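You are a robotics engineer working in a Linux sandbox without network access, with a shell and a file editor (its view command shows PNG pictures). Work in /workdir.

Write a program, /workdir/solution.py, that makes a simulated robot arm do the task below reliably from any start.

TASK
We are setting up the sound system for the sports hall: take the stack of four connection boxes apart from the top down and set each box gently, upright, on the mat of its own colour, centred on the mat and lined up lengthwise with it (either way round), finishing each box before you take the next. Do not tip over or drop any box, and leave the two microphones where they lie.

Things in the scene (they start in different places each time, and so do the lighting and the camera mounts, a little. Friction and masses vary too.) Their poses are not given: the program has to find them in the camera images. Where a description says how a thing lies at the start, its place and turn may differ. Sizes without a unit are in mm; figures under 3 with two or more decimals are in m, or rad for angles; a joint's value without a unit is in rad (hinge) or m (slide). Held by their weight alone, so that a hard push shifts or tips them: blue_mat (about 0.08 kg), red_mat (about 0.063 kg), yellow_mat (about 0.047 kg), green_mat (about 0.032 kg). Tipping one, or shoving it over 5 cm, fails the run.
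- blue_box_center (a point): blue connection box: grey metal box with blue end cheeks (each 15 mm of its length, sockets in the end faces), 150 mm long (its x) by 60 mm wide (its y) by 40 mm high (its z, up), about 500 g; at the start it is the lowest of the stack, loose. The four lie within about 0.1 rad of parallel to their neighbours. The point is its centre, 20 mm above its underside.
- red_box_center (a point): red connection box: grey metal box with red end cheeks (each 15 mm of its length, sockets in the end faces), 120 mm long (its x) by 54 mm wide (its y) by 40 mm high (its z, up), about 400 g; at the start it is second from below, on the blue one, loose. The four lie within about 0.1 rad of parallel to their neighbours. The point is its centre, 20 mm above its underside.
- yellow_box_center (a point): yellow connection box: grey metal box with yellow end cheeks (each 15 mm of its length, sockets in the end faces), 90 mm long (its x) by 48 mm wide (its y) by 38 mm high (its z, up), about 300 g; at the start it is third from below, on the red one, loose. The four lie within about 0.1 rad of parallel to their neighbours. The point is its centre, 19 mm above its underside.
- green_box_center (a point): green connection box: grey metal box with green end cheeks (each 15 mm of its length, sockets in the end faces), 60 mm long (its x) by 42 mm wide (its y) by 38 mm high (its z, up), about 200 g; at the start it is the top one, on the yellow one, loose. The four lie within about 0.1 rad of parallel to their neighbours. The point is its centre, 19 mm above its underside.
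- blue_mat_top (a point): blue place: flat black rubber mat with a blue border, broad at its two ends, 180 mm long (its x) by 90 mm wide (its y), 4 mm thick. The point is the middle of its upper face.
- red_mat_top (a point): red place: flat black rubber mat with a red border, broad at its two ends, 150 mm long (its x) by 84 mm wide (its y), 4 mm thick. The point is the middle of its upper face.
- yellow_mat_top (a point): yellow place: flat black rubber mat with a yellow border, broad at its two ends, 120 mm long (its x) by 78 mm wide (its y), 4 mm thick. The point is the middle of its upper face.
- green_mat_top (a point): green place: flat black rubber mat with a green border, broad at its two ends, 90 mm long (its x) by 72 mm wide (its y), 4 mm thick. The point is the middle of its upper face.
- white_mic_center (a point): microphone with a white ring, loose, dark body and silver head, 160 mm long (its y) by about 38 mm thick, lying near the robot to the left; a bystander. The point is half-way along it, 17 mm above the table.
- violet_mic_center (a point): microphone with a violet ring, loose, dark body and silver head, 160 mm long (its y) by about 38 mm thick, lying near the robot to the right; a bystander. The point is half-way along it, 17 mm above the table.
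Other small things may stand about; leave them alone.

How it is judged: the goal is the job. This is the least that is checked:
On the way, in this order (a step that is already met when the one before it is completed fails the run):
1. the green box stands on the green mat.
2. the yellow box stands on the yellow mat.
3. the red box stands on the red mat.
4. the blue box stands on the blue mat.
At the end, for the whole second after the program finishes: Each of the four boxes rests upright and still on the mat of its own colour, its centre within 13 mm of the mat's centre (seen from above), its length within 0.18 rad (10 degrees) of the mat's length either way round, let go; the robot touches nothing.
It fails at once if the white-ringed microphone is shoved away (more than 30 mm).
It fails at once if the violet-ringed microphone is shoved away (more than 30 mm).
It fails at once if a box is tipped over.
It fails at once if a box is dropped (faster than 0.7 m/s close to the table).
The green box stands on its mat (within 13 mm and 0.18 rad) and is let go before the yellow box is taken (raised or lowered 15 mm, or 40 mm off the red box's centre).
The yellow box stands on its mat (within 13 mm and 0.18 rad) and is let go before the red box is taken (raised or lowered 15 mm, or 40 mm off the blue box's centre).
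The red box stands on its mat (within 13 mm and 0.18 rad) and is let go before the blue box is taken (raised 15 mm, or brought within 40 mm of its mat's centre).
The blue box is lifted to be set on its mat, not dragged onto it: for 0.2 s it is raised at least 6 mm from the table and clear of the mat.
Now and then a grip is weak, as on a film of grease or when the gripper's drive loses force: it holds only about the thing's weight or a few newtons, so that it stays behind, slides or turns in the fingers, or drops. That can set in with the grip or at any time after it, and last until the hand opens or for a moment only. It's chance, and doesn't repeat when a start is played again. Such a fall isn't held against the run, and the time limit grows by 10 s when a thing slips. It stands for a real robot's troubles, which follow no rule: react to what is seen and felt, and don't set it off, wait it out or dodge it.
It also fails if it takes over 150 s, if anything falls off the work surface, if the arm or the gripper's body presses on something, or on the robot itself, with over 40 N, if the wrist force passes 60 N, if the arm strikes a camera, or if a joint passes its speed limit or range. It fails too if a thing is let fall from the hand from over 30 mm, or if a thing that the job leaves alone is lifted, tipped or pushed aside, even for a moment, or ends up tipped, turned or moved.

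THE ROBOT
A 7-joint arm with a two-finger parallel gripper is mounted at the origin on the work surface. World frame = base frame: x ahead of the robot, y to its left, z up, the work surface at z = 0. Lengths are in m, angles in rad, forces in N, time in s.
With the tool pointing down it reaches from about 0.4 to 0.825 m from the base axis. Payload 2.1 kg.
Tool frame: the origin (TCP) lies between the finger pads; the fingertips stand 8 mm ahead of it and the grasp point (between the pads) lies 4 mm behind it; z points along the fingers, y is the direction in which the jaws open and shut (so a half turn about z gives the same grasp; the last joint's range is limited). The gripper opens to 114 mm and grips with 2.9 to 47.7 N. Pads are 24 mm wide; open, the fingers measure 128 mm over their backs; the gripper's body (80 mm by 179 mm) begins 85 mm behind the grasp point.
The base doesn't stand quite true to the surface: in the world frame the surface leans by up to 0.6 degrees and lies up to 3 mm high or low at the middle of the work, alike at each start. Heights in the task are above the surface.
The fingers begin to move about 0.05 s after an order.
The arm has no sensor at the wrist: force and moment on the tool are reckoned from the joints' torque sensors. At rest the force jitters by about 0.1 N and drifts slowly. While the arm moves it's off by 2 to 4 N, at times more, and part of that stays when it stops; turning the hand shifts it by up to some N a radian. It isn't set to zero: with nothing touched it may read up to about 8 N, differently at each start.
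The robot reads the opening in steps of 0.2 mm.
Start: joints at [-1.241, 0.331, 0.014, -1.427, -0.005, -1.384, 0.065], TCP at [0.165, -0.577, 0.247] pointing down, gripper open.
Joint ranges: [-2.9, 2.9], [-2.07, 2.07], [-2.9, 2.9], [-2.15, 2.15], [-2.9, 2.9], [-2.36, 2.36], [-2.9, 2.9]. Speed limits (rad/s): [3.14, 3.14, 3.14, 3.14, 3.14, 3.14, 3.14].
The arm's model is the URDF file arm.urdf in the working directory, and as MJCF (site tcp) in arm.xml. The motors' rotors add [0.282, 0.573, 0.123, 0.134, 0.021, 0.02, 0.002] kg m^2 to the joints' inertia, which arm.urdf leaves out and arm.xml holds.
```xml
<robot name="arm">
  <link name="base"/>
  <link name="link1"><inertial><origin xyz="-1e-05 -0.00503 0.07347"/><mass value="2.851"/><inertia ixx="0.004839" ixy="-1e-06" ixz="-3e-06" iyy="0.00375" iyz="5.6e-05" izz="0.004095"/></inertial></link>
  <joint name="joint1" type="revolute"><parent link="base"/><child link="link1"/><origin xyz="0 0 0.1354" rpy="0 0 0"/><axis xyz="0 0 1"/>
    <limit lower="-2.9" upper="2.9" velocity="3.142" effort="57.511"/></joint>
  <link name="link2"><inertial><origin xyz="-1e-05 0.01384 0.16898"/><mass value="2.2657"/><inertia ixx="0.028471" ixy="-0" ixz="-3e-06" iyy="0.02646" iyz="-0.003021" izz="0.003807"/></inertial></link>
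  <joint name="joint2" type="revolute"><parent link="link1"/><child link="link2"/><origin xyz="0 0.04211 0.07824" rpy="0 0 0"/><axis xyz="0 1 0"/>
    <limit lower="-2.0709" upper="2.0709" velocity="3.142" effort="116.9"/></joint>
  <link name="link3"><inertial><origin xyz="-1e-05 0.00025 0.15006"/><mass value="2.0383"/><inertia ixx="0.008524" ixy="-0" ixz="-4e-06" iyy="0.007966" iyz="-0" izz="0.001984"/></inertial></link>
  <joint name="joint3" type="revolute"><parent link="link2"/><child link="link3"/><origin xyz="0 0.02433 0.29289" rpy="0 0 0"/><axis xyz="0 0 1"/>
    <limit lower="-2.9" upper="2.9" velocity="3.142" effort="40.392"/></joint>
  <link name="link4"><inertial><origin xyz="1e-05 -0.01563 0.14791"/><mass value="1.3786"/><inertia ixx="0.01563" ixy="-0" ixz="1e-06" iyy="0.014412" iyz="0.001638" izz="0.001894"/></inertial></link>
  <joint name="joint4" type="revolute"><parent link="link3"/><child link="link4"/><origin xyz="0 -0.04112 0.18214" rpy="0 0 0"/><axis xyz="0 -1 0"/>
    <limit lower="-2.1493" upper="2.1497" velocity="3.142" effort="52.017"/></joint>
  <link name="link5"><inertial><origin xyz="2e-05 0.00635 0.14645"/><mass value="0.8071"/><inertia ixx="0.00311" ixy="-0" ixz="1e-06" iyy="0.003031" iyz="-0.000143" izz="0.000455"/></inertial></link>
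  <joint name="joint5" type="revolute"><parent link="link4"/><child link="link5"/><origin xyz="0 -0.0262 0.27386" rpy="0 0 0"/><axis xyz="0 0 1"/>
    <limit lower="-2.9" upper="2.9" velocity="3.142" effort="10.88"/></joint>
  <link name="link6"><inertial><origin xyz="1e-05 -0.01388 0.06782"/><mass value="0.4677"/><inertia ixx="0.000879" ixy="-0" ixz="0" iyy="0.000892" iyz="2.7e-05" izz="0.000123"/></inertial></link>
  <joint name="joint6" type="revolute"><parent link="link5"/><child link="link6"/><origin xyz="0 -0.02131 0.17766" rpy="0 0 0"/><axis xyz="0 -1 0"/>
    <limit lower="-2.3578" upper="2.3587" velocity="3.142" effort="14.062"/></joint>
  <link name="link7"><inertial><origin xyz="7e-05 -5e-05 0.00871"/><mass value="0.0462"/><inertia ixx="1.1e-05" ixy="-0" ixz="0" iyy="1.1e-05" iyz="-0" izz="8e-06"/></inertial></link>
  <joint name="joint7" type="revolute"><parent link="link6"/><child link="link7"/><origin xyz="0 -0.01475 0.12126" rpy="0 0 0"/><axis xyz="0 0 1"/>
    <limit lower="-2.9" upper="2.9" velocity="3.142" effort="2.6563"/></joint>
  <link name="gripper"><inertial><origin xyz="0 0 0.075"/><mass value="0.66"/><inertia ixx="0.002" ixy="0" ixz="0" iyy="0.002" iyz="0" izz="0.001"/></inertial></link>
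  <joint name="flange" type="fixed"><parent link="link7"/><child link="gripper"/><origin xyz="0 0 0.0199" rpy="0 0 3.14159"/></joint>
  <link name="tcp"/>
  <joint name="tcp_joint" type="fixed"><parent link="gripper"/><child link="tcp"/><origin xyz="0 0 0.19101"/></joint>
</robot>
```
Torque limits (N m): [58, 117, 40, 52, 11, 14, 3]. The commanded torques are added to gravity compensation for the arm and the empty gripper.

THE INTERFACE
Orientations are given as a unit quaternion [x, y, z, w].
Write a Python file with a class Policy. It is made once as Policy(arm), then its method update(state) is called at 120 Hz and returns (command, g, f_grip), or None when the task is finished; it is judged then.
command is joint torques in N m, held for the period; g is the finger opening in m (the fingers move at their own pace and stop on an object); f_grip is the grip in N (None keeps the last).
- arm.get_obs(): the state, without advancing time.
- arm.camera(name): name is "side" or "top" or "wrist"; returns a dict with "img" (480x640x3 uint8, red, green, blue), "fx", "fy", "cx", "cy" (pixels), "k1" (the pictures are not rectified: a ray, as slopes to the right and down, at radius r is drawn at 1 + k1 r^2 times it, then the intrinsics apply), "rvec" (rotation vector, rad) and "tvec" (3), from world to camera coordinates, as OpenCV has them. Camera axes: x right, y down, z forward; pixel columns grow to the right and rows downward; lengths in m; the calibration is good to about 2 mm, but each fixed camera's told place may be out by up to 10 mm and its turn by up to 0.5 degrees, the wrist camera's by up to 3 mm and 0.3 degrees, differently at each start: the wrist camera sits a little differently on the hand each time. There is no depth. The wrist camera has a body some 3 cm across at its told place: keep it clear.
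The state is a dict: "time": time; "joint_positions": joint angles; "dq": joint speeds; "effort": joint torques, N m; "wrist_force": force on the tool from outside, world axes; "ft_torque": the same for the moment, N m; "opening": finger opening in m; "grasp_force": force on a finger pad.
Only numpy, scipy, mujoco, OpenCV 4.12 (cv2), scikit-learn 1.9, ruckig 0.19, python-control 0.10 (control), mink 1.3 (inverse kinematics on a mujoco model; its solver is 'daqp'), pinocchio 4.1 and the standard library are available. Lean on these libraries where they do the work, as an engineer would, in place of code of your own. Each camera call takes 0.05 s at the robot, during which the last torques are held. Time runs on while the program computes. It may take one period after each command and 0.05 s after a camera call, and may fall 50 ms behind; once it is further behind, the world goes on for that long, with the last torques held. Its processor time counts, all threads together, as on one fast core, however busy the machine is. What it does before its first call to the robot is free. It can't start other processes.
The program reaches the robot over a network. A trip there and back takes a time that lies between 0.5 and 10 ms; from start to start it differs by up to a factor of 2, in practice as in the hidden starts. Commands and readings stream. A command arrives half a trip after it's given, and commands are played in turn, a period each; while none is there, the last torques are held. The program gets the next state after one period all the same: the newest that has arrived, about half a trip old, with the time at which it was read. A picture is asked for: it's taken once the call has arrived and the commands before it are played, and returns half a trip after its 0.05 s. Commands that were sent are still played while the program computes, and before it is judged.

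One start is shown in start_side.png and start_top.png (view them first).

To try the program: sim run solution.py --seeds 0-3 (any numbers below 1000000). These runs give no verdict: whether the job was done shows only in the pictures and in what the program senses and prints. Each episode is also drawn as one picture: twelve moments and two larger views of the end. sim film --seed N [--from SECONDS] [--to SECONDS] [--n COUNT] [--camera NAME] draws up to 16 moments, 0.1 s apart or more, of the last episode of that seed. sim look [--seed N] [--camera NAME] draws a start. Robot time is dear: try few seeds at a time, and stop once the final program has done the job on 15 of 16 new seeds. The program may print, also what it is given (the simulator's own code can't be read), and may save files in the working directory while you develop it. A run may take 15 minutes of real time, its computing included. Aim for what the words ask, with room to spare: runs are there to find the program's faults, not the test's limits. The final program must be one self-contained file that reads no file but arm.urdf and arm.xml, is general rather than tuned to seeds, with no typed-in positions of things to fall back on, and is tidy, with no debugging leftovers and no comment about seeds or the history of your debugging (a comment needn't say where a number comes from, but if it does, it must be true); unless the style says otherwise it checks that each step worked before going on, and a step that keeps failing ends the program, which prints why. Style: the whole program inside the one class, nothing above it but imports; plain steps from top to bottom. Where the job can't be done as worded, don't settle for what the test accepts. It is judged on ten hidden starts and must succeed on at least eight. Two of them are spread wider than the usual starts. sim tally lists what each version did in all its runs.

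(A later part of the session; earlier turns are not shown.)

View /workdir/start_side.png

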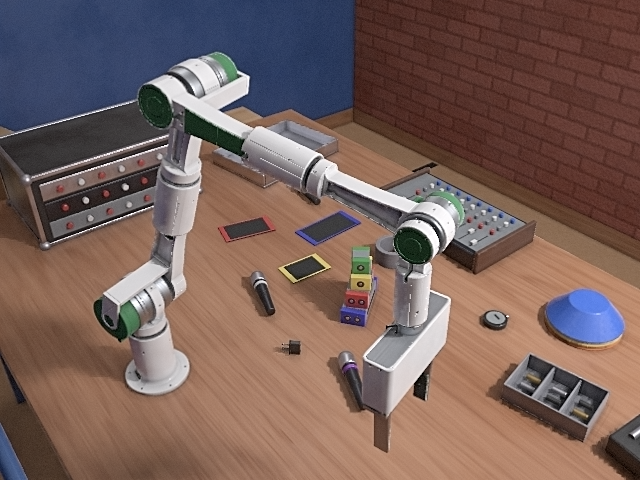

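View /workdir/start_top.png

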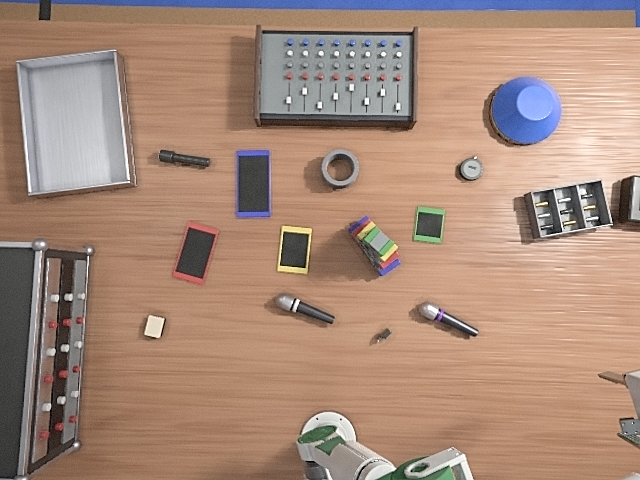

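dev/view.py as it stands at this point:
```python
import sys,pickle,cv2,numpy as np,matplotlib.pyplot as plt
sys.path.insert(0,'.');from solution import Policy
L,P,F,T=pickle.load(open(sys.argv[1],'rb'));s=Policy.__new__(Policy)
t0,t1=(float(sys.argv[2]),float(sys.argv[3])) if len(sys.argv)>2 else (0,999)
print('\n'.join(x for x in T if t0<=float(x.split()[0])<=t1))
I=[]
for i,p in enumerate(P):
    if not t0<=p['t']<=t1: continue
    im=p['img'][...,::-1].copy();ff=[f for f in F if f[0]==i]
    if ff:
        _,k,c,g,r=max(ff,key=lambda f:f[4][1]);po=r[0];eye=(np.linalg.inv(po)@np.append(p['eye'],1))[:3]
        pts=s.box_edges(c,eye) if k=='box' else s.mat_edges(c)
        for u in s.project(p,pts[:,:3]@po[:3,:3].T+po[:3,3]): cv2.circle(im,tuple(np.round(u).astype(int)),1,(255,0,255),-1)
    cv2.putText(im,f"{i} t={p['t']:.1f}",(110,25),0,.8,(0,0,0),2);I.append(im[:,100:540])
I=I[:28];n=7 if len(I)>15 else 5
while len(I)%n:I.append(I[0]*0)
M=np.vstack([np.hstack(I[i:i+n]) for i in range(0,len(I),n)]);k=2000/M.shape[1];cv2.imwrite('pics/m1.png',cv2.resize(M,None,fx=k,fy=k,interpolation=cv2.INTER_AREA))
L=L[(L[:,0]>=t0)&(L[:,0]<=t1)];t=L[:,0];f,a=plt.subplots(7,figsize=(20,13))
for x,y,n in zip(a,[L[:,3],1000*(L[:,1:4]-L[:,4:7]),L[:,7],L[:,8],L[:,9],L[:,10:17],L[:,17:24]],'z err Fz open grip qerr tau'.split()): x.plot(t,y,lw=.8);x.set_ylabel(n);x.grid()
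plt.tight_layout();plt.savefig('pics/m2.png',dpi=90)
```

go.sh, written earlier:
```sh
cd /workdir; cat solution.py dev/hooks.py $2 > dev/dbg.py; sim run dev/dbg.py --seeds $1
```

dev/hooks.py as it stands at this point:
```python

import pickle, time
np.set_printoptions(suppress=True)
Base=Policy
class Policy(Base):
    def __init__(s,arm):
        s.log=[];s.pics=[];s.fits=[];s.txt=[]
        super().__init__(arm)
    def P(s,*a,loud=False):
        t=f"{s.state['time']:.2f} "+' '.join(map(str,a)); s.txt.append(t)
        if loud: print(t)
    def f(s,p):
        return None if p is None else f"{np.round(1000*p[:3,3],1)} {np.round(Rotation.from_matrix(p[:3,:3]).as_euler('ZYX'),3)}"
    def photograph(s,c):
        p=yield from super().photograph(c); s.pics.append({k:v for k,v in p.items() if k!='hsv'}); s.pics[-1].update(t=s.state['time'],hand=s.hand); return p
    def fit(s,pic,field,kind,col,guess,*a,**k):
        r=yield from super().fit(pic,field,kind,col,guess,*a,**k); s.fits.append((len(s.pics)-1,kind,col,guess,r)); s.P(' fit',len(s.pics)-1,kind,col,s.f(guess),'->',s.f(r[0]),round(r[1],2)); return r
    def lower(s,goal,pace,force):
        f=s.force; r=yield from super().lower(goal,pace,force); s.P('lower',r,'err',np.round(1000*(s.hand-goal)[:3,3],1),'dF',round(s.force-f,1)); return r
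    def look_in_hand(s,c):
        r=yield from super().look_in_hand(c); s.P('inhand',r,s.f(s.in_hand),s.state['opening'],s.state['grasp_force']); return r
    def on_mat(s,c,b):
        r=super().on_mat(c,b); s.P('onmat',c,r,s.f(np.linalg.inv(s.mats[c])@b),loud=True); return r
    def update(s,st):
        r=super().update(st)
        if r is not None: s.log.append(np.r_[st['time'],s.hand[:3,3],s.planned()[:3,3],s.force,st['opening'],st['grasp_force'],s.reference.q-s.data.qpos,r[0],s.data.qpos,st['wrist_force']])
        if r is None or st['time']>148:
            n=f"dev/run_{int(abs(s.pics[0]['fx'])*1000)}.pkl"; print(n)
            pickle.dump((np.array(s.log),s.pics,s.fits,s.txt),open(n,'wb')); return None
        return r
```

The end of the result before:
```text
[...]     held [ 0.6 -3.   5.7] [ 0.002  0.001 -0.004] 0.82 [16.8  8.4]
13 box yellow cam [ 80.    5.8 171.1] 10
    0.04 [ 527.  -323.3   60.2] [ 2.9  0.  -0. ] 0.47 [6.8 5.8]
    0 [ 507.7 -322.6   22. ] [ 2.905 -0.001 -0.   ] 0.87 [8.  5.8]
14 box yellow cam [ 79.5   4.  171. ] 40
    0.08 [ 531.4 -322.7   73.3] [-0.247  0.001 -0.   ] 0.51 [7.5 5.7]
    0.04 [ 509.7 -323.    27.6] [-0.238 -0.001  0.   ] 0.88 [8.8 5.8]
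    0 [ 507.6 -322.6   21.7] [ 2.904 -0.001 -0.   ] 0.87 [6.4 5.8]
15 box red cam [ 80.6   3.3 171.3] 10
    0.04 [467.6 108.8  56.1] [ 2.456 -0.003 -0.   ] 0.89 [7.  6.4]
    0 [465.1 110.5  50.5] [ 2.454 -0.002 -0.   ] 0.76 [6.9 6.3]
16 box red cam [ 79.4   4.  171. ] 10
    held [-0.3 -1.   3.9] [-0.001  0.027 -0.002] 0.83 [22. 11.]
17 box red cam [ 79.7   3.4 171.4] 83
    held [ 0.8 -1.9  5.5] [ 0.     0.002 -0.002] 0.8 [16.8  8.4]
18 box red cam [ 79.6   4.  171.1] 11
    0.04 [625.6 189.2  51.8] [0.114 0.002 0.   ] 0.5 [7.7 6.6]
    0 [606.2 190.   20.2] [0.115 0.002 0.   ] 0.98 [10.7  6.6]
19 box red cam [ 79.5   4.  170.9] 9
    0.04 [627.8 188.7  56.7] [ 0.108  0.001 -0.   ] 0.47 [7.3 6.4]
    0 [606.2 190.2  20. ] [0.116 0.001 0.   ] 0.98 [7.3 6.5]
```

```bash
cd /workdir; head -8 dev/ed1.py > dev/edh.py; cat dev/edh.py - > dev/ed2.py <<'E'
R("cv2.matchTemplate(view, weights.astype(np.float32), cv2.TM_CCORR)",'fftconvolve(view, weights.astype(np.float32), mode="valid")')
R("from scipy.spatial","from scipy.signal import fftconvolve\nfrom scipy.spatial")
R('''            if match > best_match:
                best, best_match = pose, match
            if match > 0.7:
''','''            if match > best_match and abs(pose[2, 3] - rough[2, 3]) < 0.018:
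                best, best_match = pose, match + 0.05
            if best_match > 0.8:
''')
open('solution.py','w').write(s)
E
python3 dev/ed2.py; sh dev/go.sh 1-4
```

```text
seed 1: ran (46.51 s, 0.1 s of it while the program computed)
  peaks (forces smoothed over 0.04 s; joint_speed as a share of its limit): {'wrist_N': 3.67, 'joint_speed': 0.63}
  printed:
    The green box slipped as it was lifted.
    18.39 onmat green False [-54.7 520.7 127.7] [2.115 0.    0.   ]
    The green box is not on its mat yet: taking it again.
    The green box slipped as it was lifted.
    25.08 onmat green False [-55.9 518.8 126.5] [ 2.119  0.    -0.   ]
    The green box is not on its mat yet: taking it again.
    The green box slipped as it was lifted.
    31.75 onmat green False [-58.1 518.2 127.7] [ 2.12  0.   -0.  ]
    The green box is not on its mat yet: taking it again.
    The green box slipped as it was lifted.
    38.47 onmat green False [-60.4 517.2 128. ] [ 2.123 -0.     0.   ]
    The green box is not on its mat yet: taking it again.
    The green box slipped as it was lifted.
    45.21 onmat green False [-62.4 515.7 127.7] [ 2.126 -0.     0.   ]
    The green box is not on its mat yet: taking it again.
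    Stopped: the green box is not on its mat after 5 attempts
    dev/run_481667.pkl
seed 2: ran (42.99 s, 0.06 s of it while the program computed)
  peaks (forces smoothed over 0.04 s; joint_speed as a share of its limit): {'wrist_N': 3.57, 'joint_speed': 0.29}
  printed:
    The green box slipped as it was lifted.
    18.55 onmat green False [-176.3 -374.3  127.2] [-0.08   0.001 -0.   ]
    The green box is not on its mat yet: taking it again.
    The green box slipped as it was lifted.
    24.30 onmat green False [-176.3 -375.3  127.2] [-0.086  0.    -0.   ]
    The green box is not on its mat yet: taking it again.
    The green box slipped as it was lifted.
    30.06 onmat green False [-176.8 -376.1  125.9] [-0.089  0.    -0.   ]
    The green box is not on its mat yet: taking it again.
    The green box slipped as it was lifted.
    35.82 onmat green False [-176.2 -376.3  127.2] [-0.087  0.    -0.   ]
    The green box is not on its mat yet: taking it again.
    The green box slipped as it was lifted.
    41.69 onmat green False [-176.4 -376.7  126.4] [-0.088  0.    -0.   ]
    The green box is not on its mat yet: taking it again.
    Stopped: the green box is not on its mat after 5 attempts
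    dev/run_481667.pkl
seed 3: ran (42.46 s, 0.09 s of it while the program computed)
  peaks (forces smoothed over 0.04 s; joint_speed as a share of its limit): {'wrist_N': 3.15, 'joint_speed': 0.34}
  printed:
    The green box slipped as it was lifted.
    18.23 onmat green False [  58.8 -725.   130.9] [ 2.672 -0.     0.   ]
    The green box is not on its mat yet: taking it again.
    The green box slipped as it was lifted.
    23.98 onmat green False [  59.  -725.5  132.6] [ 2.674 -0.     0.   ]
    The green box is not on its mat yet: taking it again.
    The green box slipped as it was lifted.
    29.72 onmat green False [  58.2 -725.4  131. ] [ 2.676 -0.     0.   ]
    The green box is not on its mat yet: taking it again.
    The green box slipped as it was lifted.
    35.30 onmat green False [  57.6 -725.5  130.9] [ 2.681 -0.     0.   ]
    The green box is not on its mat yet: taking it again.
    The green box slipped as it was lifted.
    41.07 onmat green False [  58.  -725.7  132. ] [ 2.68 -0.    0.  ]
    The green box is not on its mat yet: taking it again.
    Stopped: the green box is not on its mat after 5 attempts
    dev/run_481667.pkl
seed 4: ran (52.33 s, 0.05 s of it while the program computed)
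  peaks (forces smoothed over 0.04 s; joint_speed as a share of its limit): {'wrist_N': 5.93, 'joint_speed': 0.52}
  printed:
    19.08 onmat green True [ 0.3  1.8 15.6] [ 0.012  0.001 -0.   ]
    29.58 onmat yellow True [-0.6 -0.3 13.1] [ 0.003  0.    -0.   ]
    40.19 onmat red True [-0.2  0.4 17.3] [-3.136 -0.001 -0.   ]
    51.03 onmat blue True [ 0.3 -0.3 17.6] [-3.133 -0.    -0.   ]
    Done: all four boxes stand on their mats.
    dev/run_481667.pkl
seed 1 drawn, picture: /workdir/pics/film_6_1.png
seed 2 drawn, picture: /workdir/pics/film_6_2.png
seed 3 drawn, picture: /workdir/pics/film_6_3.png
seed 4 drawn, picture: /workdir/pics/film_6_4.png
4 run
```

```bash
cd /workdir; python3 dev/view.py dev/run_481667.pkl; cp pics/m2.png pics/m3.png; mv dev/run_481667.pkl dev/s4.pkl; sed -i "s/int(abs(s.pics\[0\]\['fx'\])\*1000)/int(abs(s.pics[0]['tvec'][1])*1e7)%100000/; s/st\['time'\]>148/st['time']>TMAX/; s/^Base=Policy/Base=Policy;TMAX=149/" dev/hooks.py; echo "TMAX=19" > dev/short.py; sh dev/go.sh 1-2 dev/short.py;  for f in $(ls -t dev/run_*|head -2); do python3 dev/view.py $f; done
```

View /workdir/pics/m1.png

View /workdir/pics/m3.png

```text
3.72  fit 1 mat green [ 507. -318.    4.] [3.054 0.    0.   ] -> [ 506.7 -317.3    3.6] [3.079 0.    0.   ] 1.0
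5.17  fit 2 mat blue [ 651. -210.    4.] [2.967 0.    0.   ] -> [ 650.7 -208.8    2.8] [2.935 0.001 0.   ] 1.0
6.93  fit 3 mat yellow [635.  73.   4.] [0. 0. 0.] -> [634.1  73.3   5.5] [-0.008 -0.     0.   ] 1.0
8.53  fit 4 mat red [544. 252.   4.] [2.967 0.    0.   ] -> [543.5 252.3  -0.3] [2.982 0.001 0.   ] 1.0
10.25  fit 5 box green [452.  -15.  134.9] [2.356 0.    0.   ] -> [449.8 -14.5 130.3] [ 2.33  -0.001 -0.   ] 0.84
11.78 lower False err [0.2 0.2 0.5] dF -0.5
12.85  fit 6 box green [449.6 -15.  146.8] [-0.812 -0.001 -0.   ] -> [448.7 -13.3 144.5] [-0.813  0.028 -0.   ] 0.89
12.85 inhand True [-1.5  0.1  0.3] [-0.001  0.027 -0.001] 0.041778 39.96845841407776
15.05  fit 7 box green [ 505.2 -317.5   48.1] [-0.065  0.028 -0.   ] -> [ 506.6 -318.8   51.4] [-0.067 -0.004  0.001] 0.83
15.05 inhand True [-0.1 -1.2  3.6] [-0.005 -0.004  0.001] 0.041778 39.96899664402008
16.87 lower True err [0.3 0.7 7.1] dF 6.9
19.08  fit 8 box green [ 506.7 -317.3   18.4] [0. 0. 0.] -> [ 507.2 -315.5   19.1] [-0.051  0.001 -0.   ] 0.83
19.08 onmat green True [ 0.3  1.8 15.6] [ 0.012  0.001 -0.   ]
21.12  fit 9 box yellow [455.8 -14.5  96.9] [2.356 0.    0.   ] -> [453.1 -13.6  94.5] [ 2.372 -0.001 -0.   ] 0.97
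22.62 lower False err [ 0.1 -0.3  0.4] dF -2.0
23.70  fit 10 box yellow [453.  -13.4 111.4] [-0.765 -0.    -0.   ] -> [452.2 -12.9 109.6] [-0.765  0.021 -0.   ] 0.88
23.70 inhand True [-1.2 -0.1  0.8] [ 0.002  0.022 -0.   ] 0.047897 39.99820411205292
25.65  fit 11 box yellow [633.2  72.   50.2] [-0.007  0.021 -0.002] -> [634.1  72.6  51.8] [-0.006 -0.009 -0.002] 0.83
25.65 inhand True [-0.3  0.3  2.5] [ 0.003 -0.008 -0.001] 0.047897 39.99817192554474
27.52 lower True err [-0.1  0.1  5.3] dF 6.9
29.58  fit 12 box yellow [631.1  73.3  17.7] [0. 0. 0.] -> [633.5  73.1  18.6] [-0.005  0.    -0.   ] 0.84
29.58 onmat yellow True [-0.6 -0.3 13.1] [ 0.003  0.    -0.   ]
31.34  fit 13 box red [456.1 -16.6  57.9] [2.356 0.    0.   ] -> [454.3 -16.4  54. ] [ 2.368 -0.003  0.   ] 0.88
32.89 lower False err [ 0.1 -0.5  0.4] dF 0.1
33.97  fit 14 box red [454.1 -16.6  71. ] [-0.774 -0.    -0.   ] -> [453.6 -16.1  70.5] [-0.775  0.027 -0.   ] 0.72
33.98  fit 14 box red [454.1 -16.6  56. ] [-0.774 -0.    -0.   ] -> [453.6 -16.1  70.5] [-0.775  0.027 -0.   ] 0.72
34.00  fit 14 box red [454.2 -16.6  71. ] [-0.774  0.3   -0.   ] -> [453.3 -15.6  72.4] [-0.779  0.067 -0.002] 0.7
34.02  fit 14 box red [454.2 -16.6  71. ] [-0.774 -0.3   -0.   ] -> [453.7 -16.2  70.6] [-0.775  0.024  0.   ] 0.72
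34.02 inhand True [-1.1  0.1  3.1] [ 0.001  0.027 -0.001] 0.053805 39.99996364116669
36.39  fit 15 box red [542.3 252.5  45.3] [-0.159  0.028 -0.002] -> [543.3 251.6  47.2] [-0.162 -0.    -0.001] 0.72
36.41  fit 15 box red [541.9 252.6  30.3] [-0.159  0.027 -0.002] -> [542.7 252.1  41. ] [-0.155 -0.025 -0.001] 0.61
36.42  fit 15 box red [542.3 252.6  45.3] [-0.159  0.327 -0.002] -> [538.8 252.6  44. ] [-0.157  0.137 -0.001] 0.55
36.44  fit 15 box red [542.4 252.6  45.3] [-0.158 -0.273 -0.002] -> [542.8 252.9  49.9] [-0.142 -0.131 -0.006] 0.47
36.44 inhand True [-0.1 -0.8  4.9] [-0.002 -0.    -0.   ] 0.053805 40.000017285346985
38.15 lower True err [ 0.1 -0.3  8.8] dF 8.0
40.19  fit 16 box red [543.5 252.3  17.5] [2.967 0.    0.   ] -> [543.3 252.8  17. ] [ 2.987 -0.001 -0.   ] 0.87
40.19 onmat red True [-0.2  0.4 17.3] [-3.136 -0.001 -0.   ]
42.13  fit 17 box blue [454.3 -16.4  18. ] [2.356 0.    0.   ] -> [453.  -15.   14.2] [ 2.368 -0.003  0.   ] 1.0
43.68 lower False err [0.  0.2 0.3] dF 0.8
44.76  fit 18 box blue [453.1 -15.3  31.4] [-0.774 -0.001 -0.   ] -> [453.3 -15.2  31.8] [-0.777  0.025 -0.   ] 0.62
44.77  fit 18 box blue [453.1 -15.3  16.3] [-0.774 -0.001 -0.   ] -> [453.3 -15.2  31.7] [-0.777  0.025 -0.   ] 0.62
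44.79  fit 18 box blue [453.1 -15.3  31.4] [-0.774  0.299 -0.   ] -> [455.1 -17.8  26.7] [-0.764 -0.099  0.   ] 0.4
44.86  fit 18 box blue [453.2 -15.3  31.4] [-0.774 -0.301 -0.   ] -> [453.3 -15.2  31.7] [-0.777  0.024  0.   ] 0.62
44.86 inhand True [0.2 0.1 4.1] [-0.001  0.025 -0.001] 0.059924000000000005 39.99938428401947
47.35  fit 19 box blue [ 650.5 -209.5   48.4] [-0.207  0.026 -0.001] -> [ 650.7 -209.2   47.2] [-0.201  0.    -0.001] 0.49
47.37  fit 19 box blue [ 650.2 -209.8   33.5] [-0.207  0.026 -0.001] -> [ 650.7 -209.2   47.1] [-0.201 -0.001 -0.001] 0.48
47.38  fit 19 box blue [ 650.5 -210.2   48.5] [-0.208  0.326 -0.001] -> [ 650.7 -209.2   47.4] [-0.201  0.003  0.   ] 0.49
47.40  fit 19 box blue [ 650.5 -210.5   48.5] [-0.207 -0.274 -0.002] -> [ 650.8 -209.2   46.9] [-0.201 -0.005 -0.002] 0.48
47.40 inhand False [0.2 0.1 4.1] [-0.001  0.025 -0.001] 0.059924000000000005 39.99977946281433
48.97 lower True err [ 0.3  0.3 10.1] dF 7.3
51.03  fit 20 box blue [ 650.7 -208.8   19.9] [2.967 0.    0.   ] -> [ 651.  -209.2   20.4] [ 2.944 -0.    -0.   ] 0.82
51.03 onmat blue True [ 0.3 -0.3 17.6] [-3.133 -0.    -0.   ]
seed 1: ran (20.31 s, 0.1 s of it while the program computed)
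  peaks (forces smoothed over 0.04 s; joint_speed as a share of its limit): {'wrist_N': 3.67, 'joint_speed': 0.63}
  printed:
    The green box slipped as it was lifted.
    18.58 onmat green False [-54.3 520.2 126.8] [ 2.126 -0.     0.   ]
    The green box is not on its mat yet: taking it again.
    dev/run_54702.pkl
seed 2: ran (20.31 s, 0.05 s of it while the program computed)
  peaks (forces smoothed over 0.04 s; joint_speed as a share of its limit): {'wrist_N': 3.57, 'joint_speed': 0.29}
  printed:
    The green box slipped as it was lifted.
    18.60 onmat green False [-176.3 -374.3  126.8] [-0.08   0.001 -0.   ]
    The green box is not on its mat yet: taking it again.
    dev/run_1038.pkl
seed 1 drawn, picture: /workdir/pics/film_8_1.png
seed 2 drawn, picture: /workdir/pics/film_8_2.png
2 run
3.82  fit 1 mat blue [ 613. -356.    4.] [0.262 0.    0.   ] -> [ 612.7 -356.3    5.7] [0.224 0.001 0.   ] 1.0
5.65  fit 2 mat green [ 481. -133.    4.] [0. 0. 0.] -> [ 482.2 -133.2    4. ] [-0.019  0.    -0.   ] 1.0
7.34  fit 3 mat yellow [573.  91.   4.] [0. 0. 0.] -> [574.7  92.5   5.9] [ 0.021 -0.    -0.   ] 1.0
8.82  fit 4 mat red [549. 231.   4.] [0. 0. 0.] -> [550.1 230.5   3.4] [-0.045 -0.     0.   ] 1.0
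10.95  fit 5 box green [440.  391.  136.4] [2.094 0.    0.   ] -> [440.1 388.8 131.5] [ 2.107 -0.     0.   ] 0.7
11.27  fit 5 box green [446.  379.   98.4] [2.007 0.    0.   ] -> [451.4 376.5  95.9] [ 2.094  0.001 -0.   ] 0.61
11.58  fit 5 box green [461.  364.   58.4] [2.094 0.    0.   ] -> [462.4 365.2  59.4] [ 2.088  0.    -0.   ] 0.4
13.40 lower False err [ 0.3 -0.   0.6] dF -0.7
14.44  fit 6 box green [439.7 388.2 147.6] [2.107 0.001 0.002] -> [443.2 378.7 138.7] [2.108 0.257 0.002] 0.72
14.46  fit 6 box green [439.7 388.2 132.6] [2.107 0.001 0.002] -> [464.6 365.2  76.1] [2.104 0.079 0.002] 0.54
14.53  fit 6 box green [439.8 388.2 147.5] [2.107 0.301 0.002] -> [440.4 383.4 142.4] [2.106 0.084 0.002] 0.6
14.54  fit 6 box green [440.  388.2 147.6] [ 2.106 -0.299  0.002] -> [443.  378.8 139.1] [2.111 0.256 0.001] 0.72
14.54 inhand True [-9.3  2.5 -6.4] [-0.     0.256  0.002] 0.041778 39.99541640281677
15.53 lower False err [0.2 0.1 0.7] dF 2.1
17.65  fit 7 box green [437.2 390.7 136.5] [2.094 0.    0.   ] -> [438.1 388.  130.8] [ 2.107 -0.     0.   ] 0.7
17.97  fit 7 box green [443.2 378.7  98.5] [2.007 0.    0.   ] -> [445.9 381.  103.3] [ 2.094  0.    -0.   ] 0.63
18.28  fit 7 box green [449.2 369.7  58.5] [2.356 0.    0.   ] -> [453.4 377.4  58.2] [ 2.111  0.001 -0.   ] 0.54
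18.58 onmat green False [-54.3 520.2 126.8] [ 2.126 -0.     0.   ]
4.40  fit 1 mat blue [497. -91.   4.] [2.967 0.    0.   ] -> [495.2 -91.4   2.4] [2.935 0.001 0.   ] 1.0
5.88  fit 2 mat green [649.  65.   4.] [0. 0. 0.] -> [650.4  63.5   4.9] [ 0.065 -0.    -0.   ] 1.0
7.28  fit 3 mat yellow [621. 181.   4.] [2.967 0.    0.   ] -> [622.2 179.5   6. ] [2.965 0.001 0.   ] 1.0
9.03  fit 4 mat red [449. 398.   4.] [2.88 0.   0.  ] -> [447.4 399.2   0.4] [ 2.916  0.    -0.   ] 1.0
11.86  fit 5 box green [ 500.  -320.   136.7] [0. 0. 0.] -> [ 497.9 -320.6  132.7] [-0.018  0.     0.   ] 0.72
12.18  fit 5 box green [ 482.  -320.    98.7] [0. 0. 0.] -> [ 483.4 -316.9   99.4] [0.003 0.001 0.   ] 0.62
12.49  fit 5 box green [ 467.  -326.    58.7] [3.054 0.    0.   ] -> [ 466.8 -326.8   59.4] [ 3.088 -0.     0.   ] 0.34
12.81  fit 5 box green [ 470.  -332.    18.7] [0. 0. 0.] -> [ 464.2 -330.2   17.9] [-0.028  0.    -0.   ] 0.53
14.32 lower False err [ 0.1 -0.3  0.6] dF -0.3
15.40  fit 6 box green [ 497.5 -320.9  149. ] [-0.019  0.     0.001] -> [ 487.2 -319.   139.2] [-0.016  0.27   0.001] 0.7
15.42  fit 6 box green [ 497.6 -320.9  134. ] [-0.02  -0.     0.001] -> [ 504.4 -321.9  141.9] [-0.012 -0.369 -0.001] 0.46
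15.43  fit 6 box green [ 497.6 -320.9  149. ] [-0.019  0.3    0.001] -> [ 496.2 -321.6  148. ] [-0.016  0.04   0.001] 0.65
15.50  fit 6 box green [ 497.7 -320.9  149. ] [-0.02  -0.3    0.001] -> [ 487.1 -319.   138.9] [-0.016  0.266  0.001] 0.7
15.50 inhand True [-10.4   1.8  -7.2] [0.001 0.269 0.002] 0.041778 39.98403310775757
16.48 lower False err [ 0.1 -0.   0.6] dF 1.9
18.60  fit 7 box green [ 499.2 -322.   136.5] [0. 0. 0.] -> [ 498.7 -321.4  131.7] [-0.015  0.001 -0.   ] 0.75
18.60 onmat green False [-176.3 -374.3  126.8] [-0.08   0.001 -0.   ]
```

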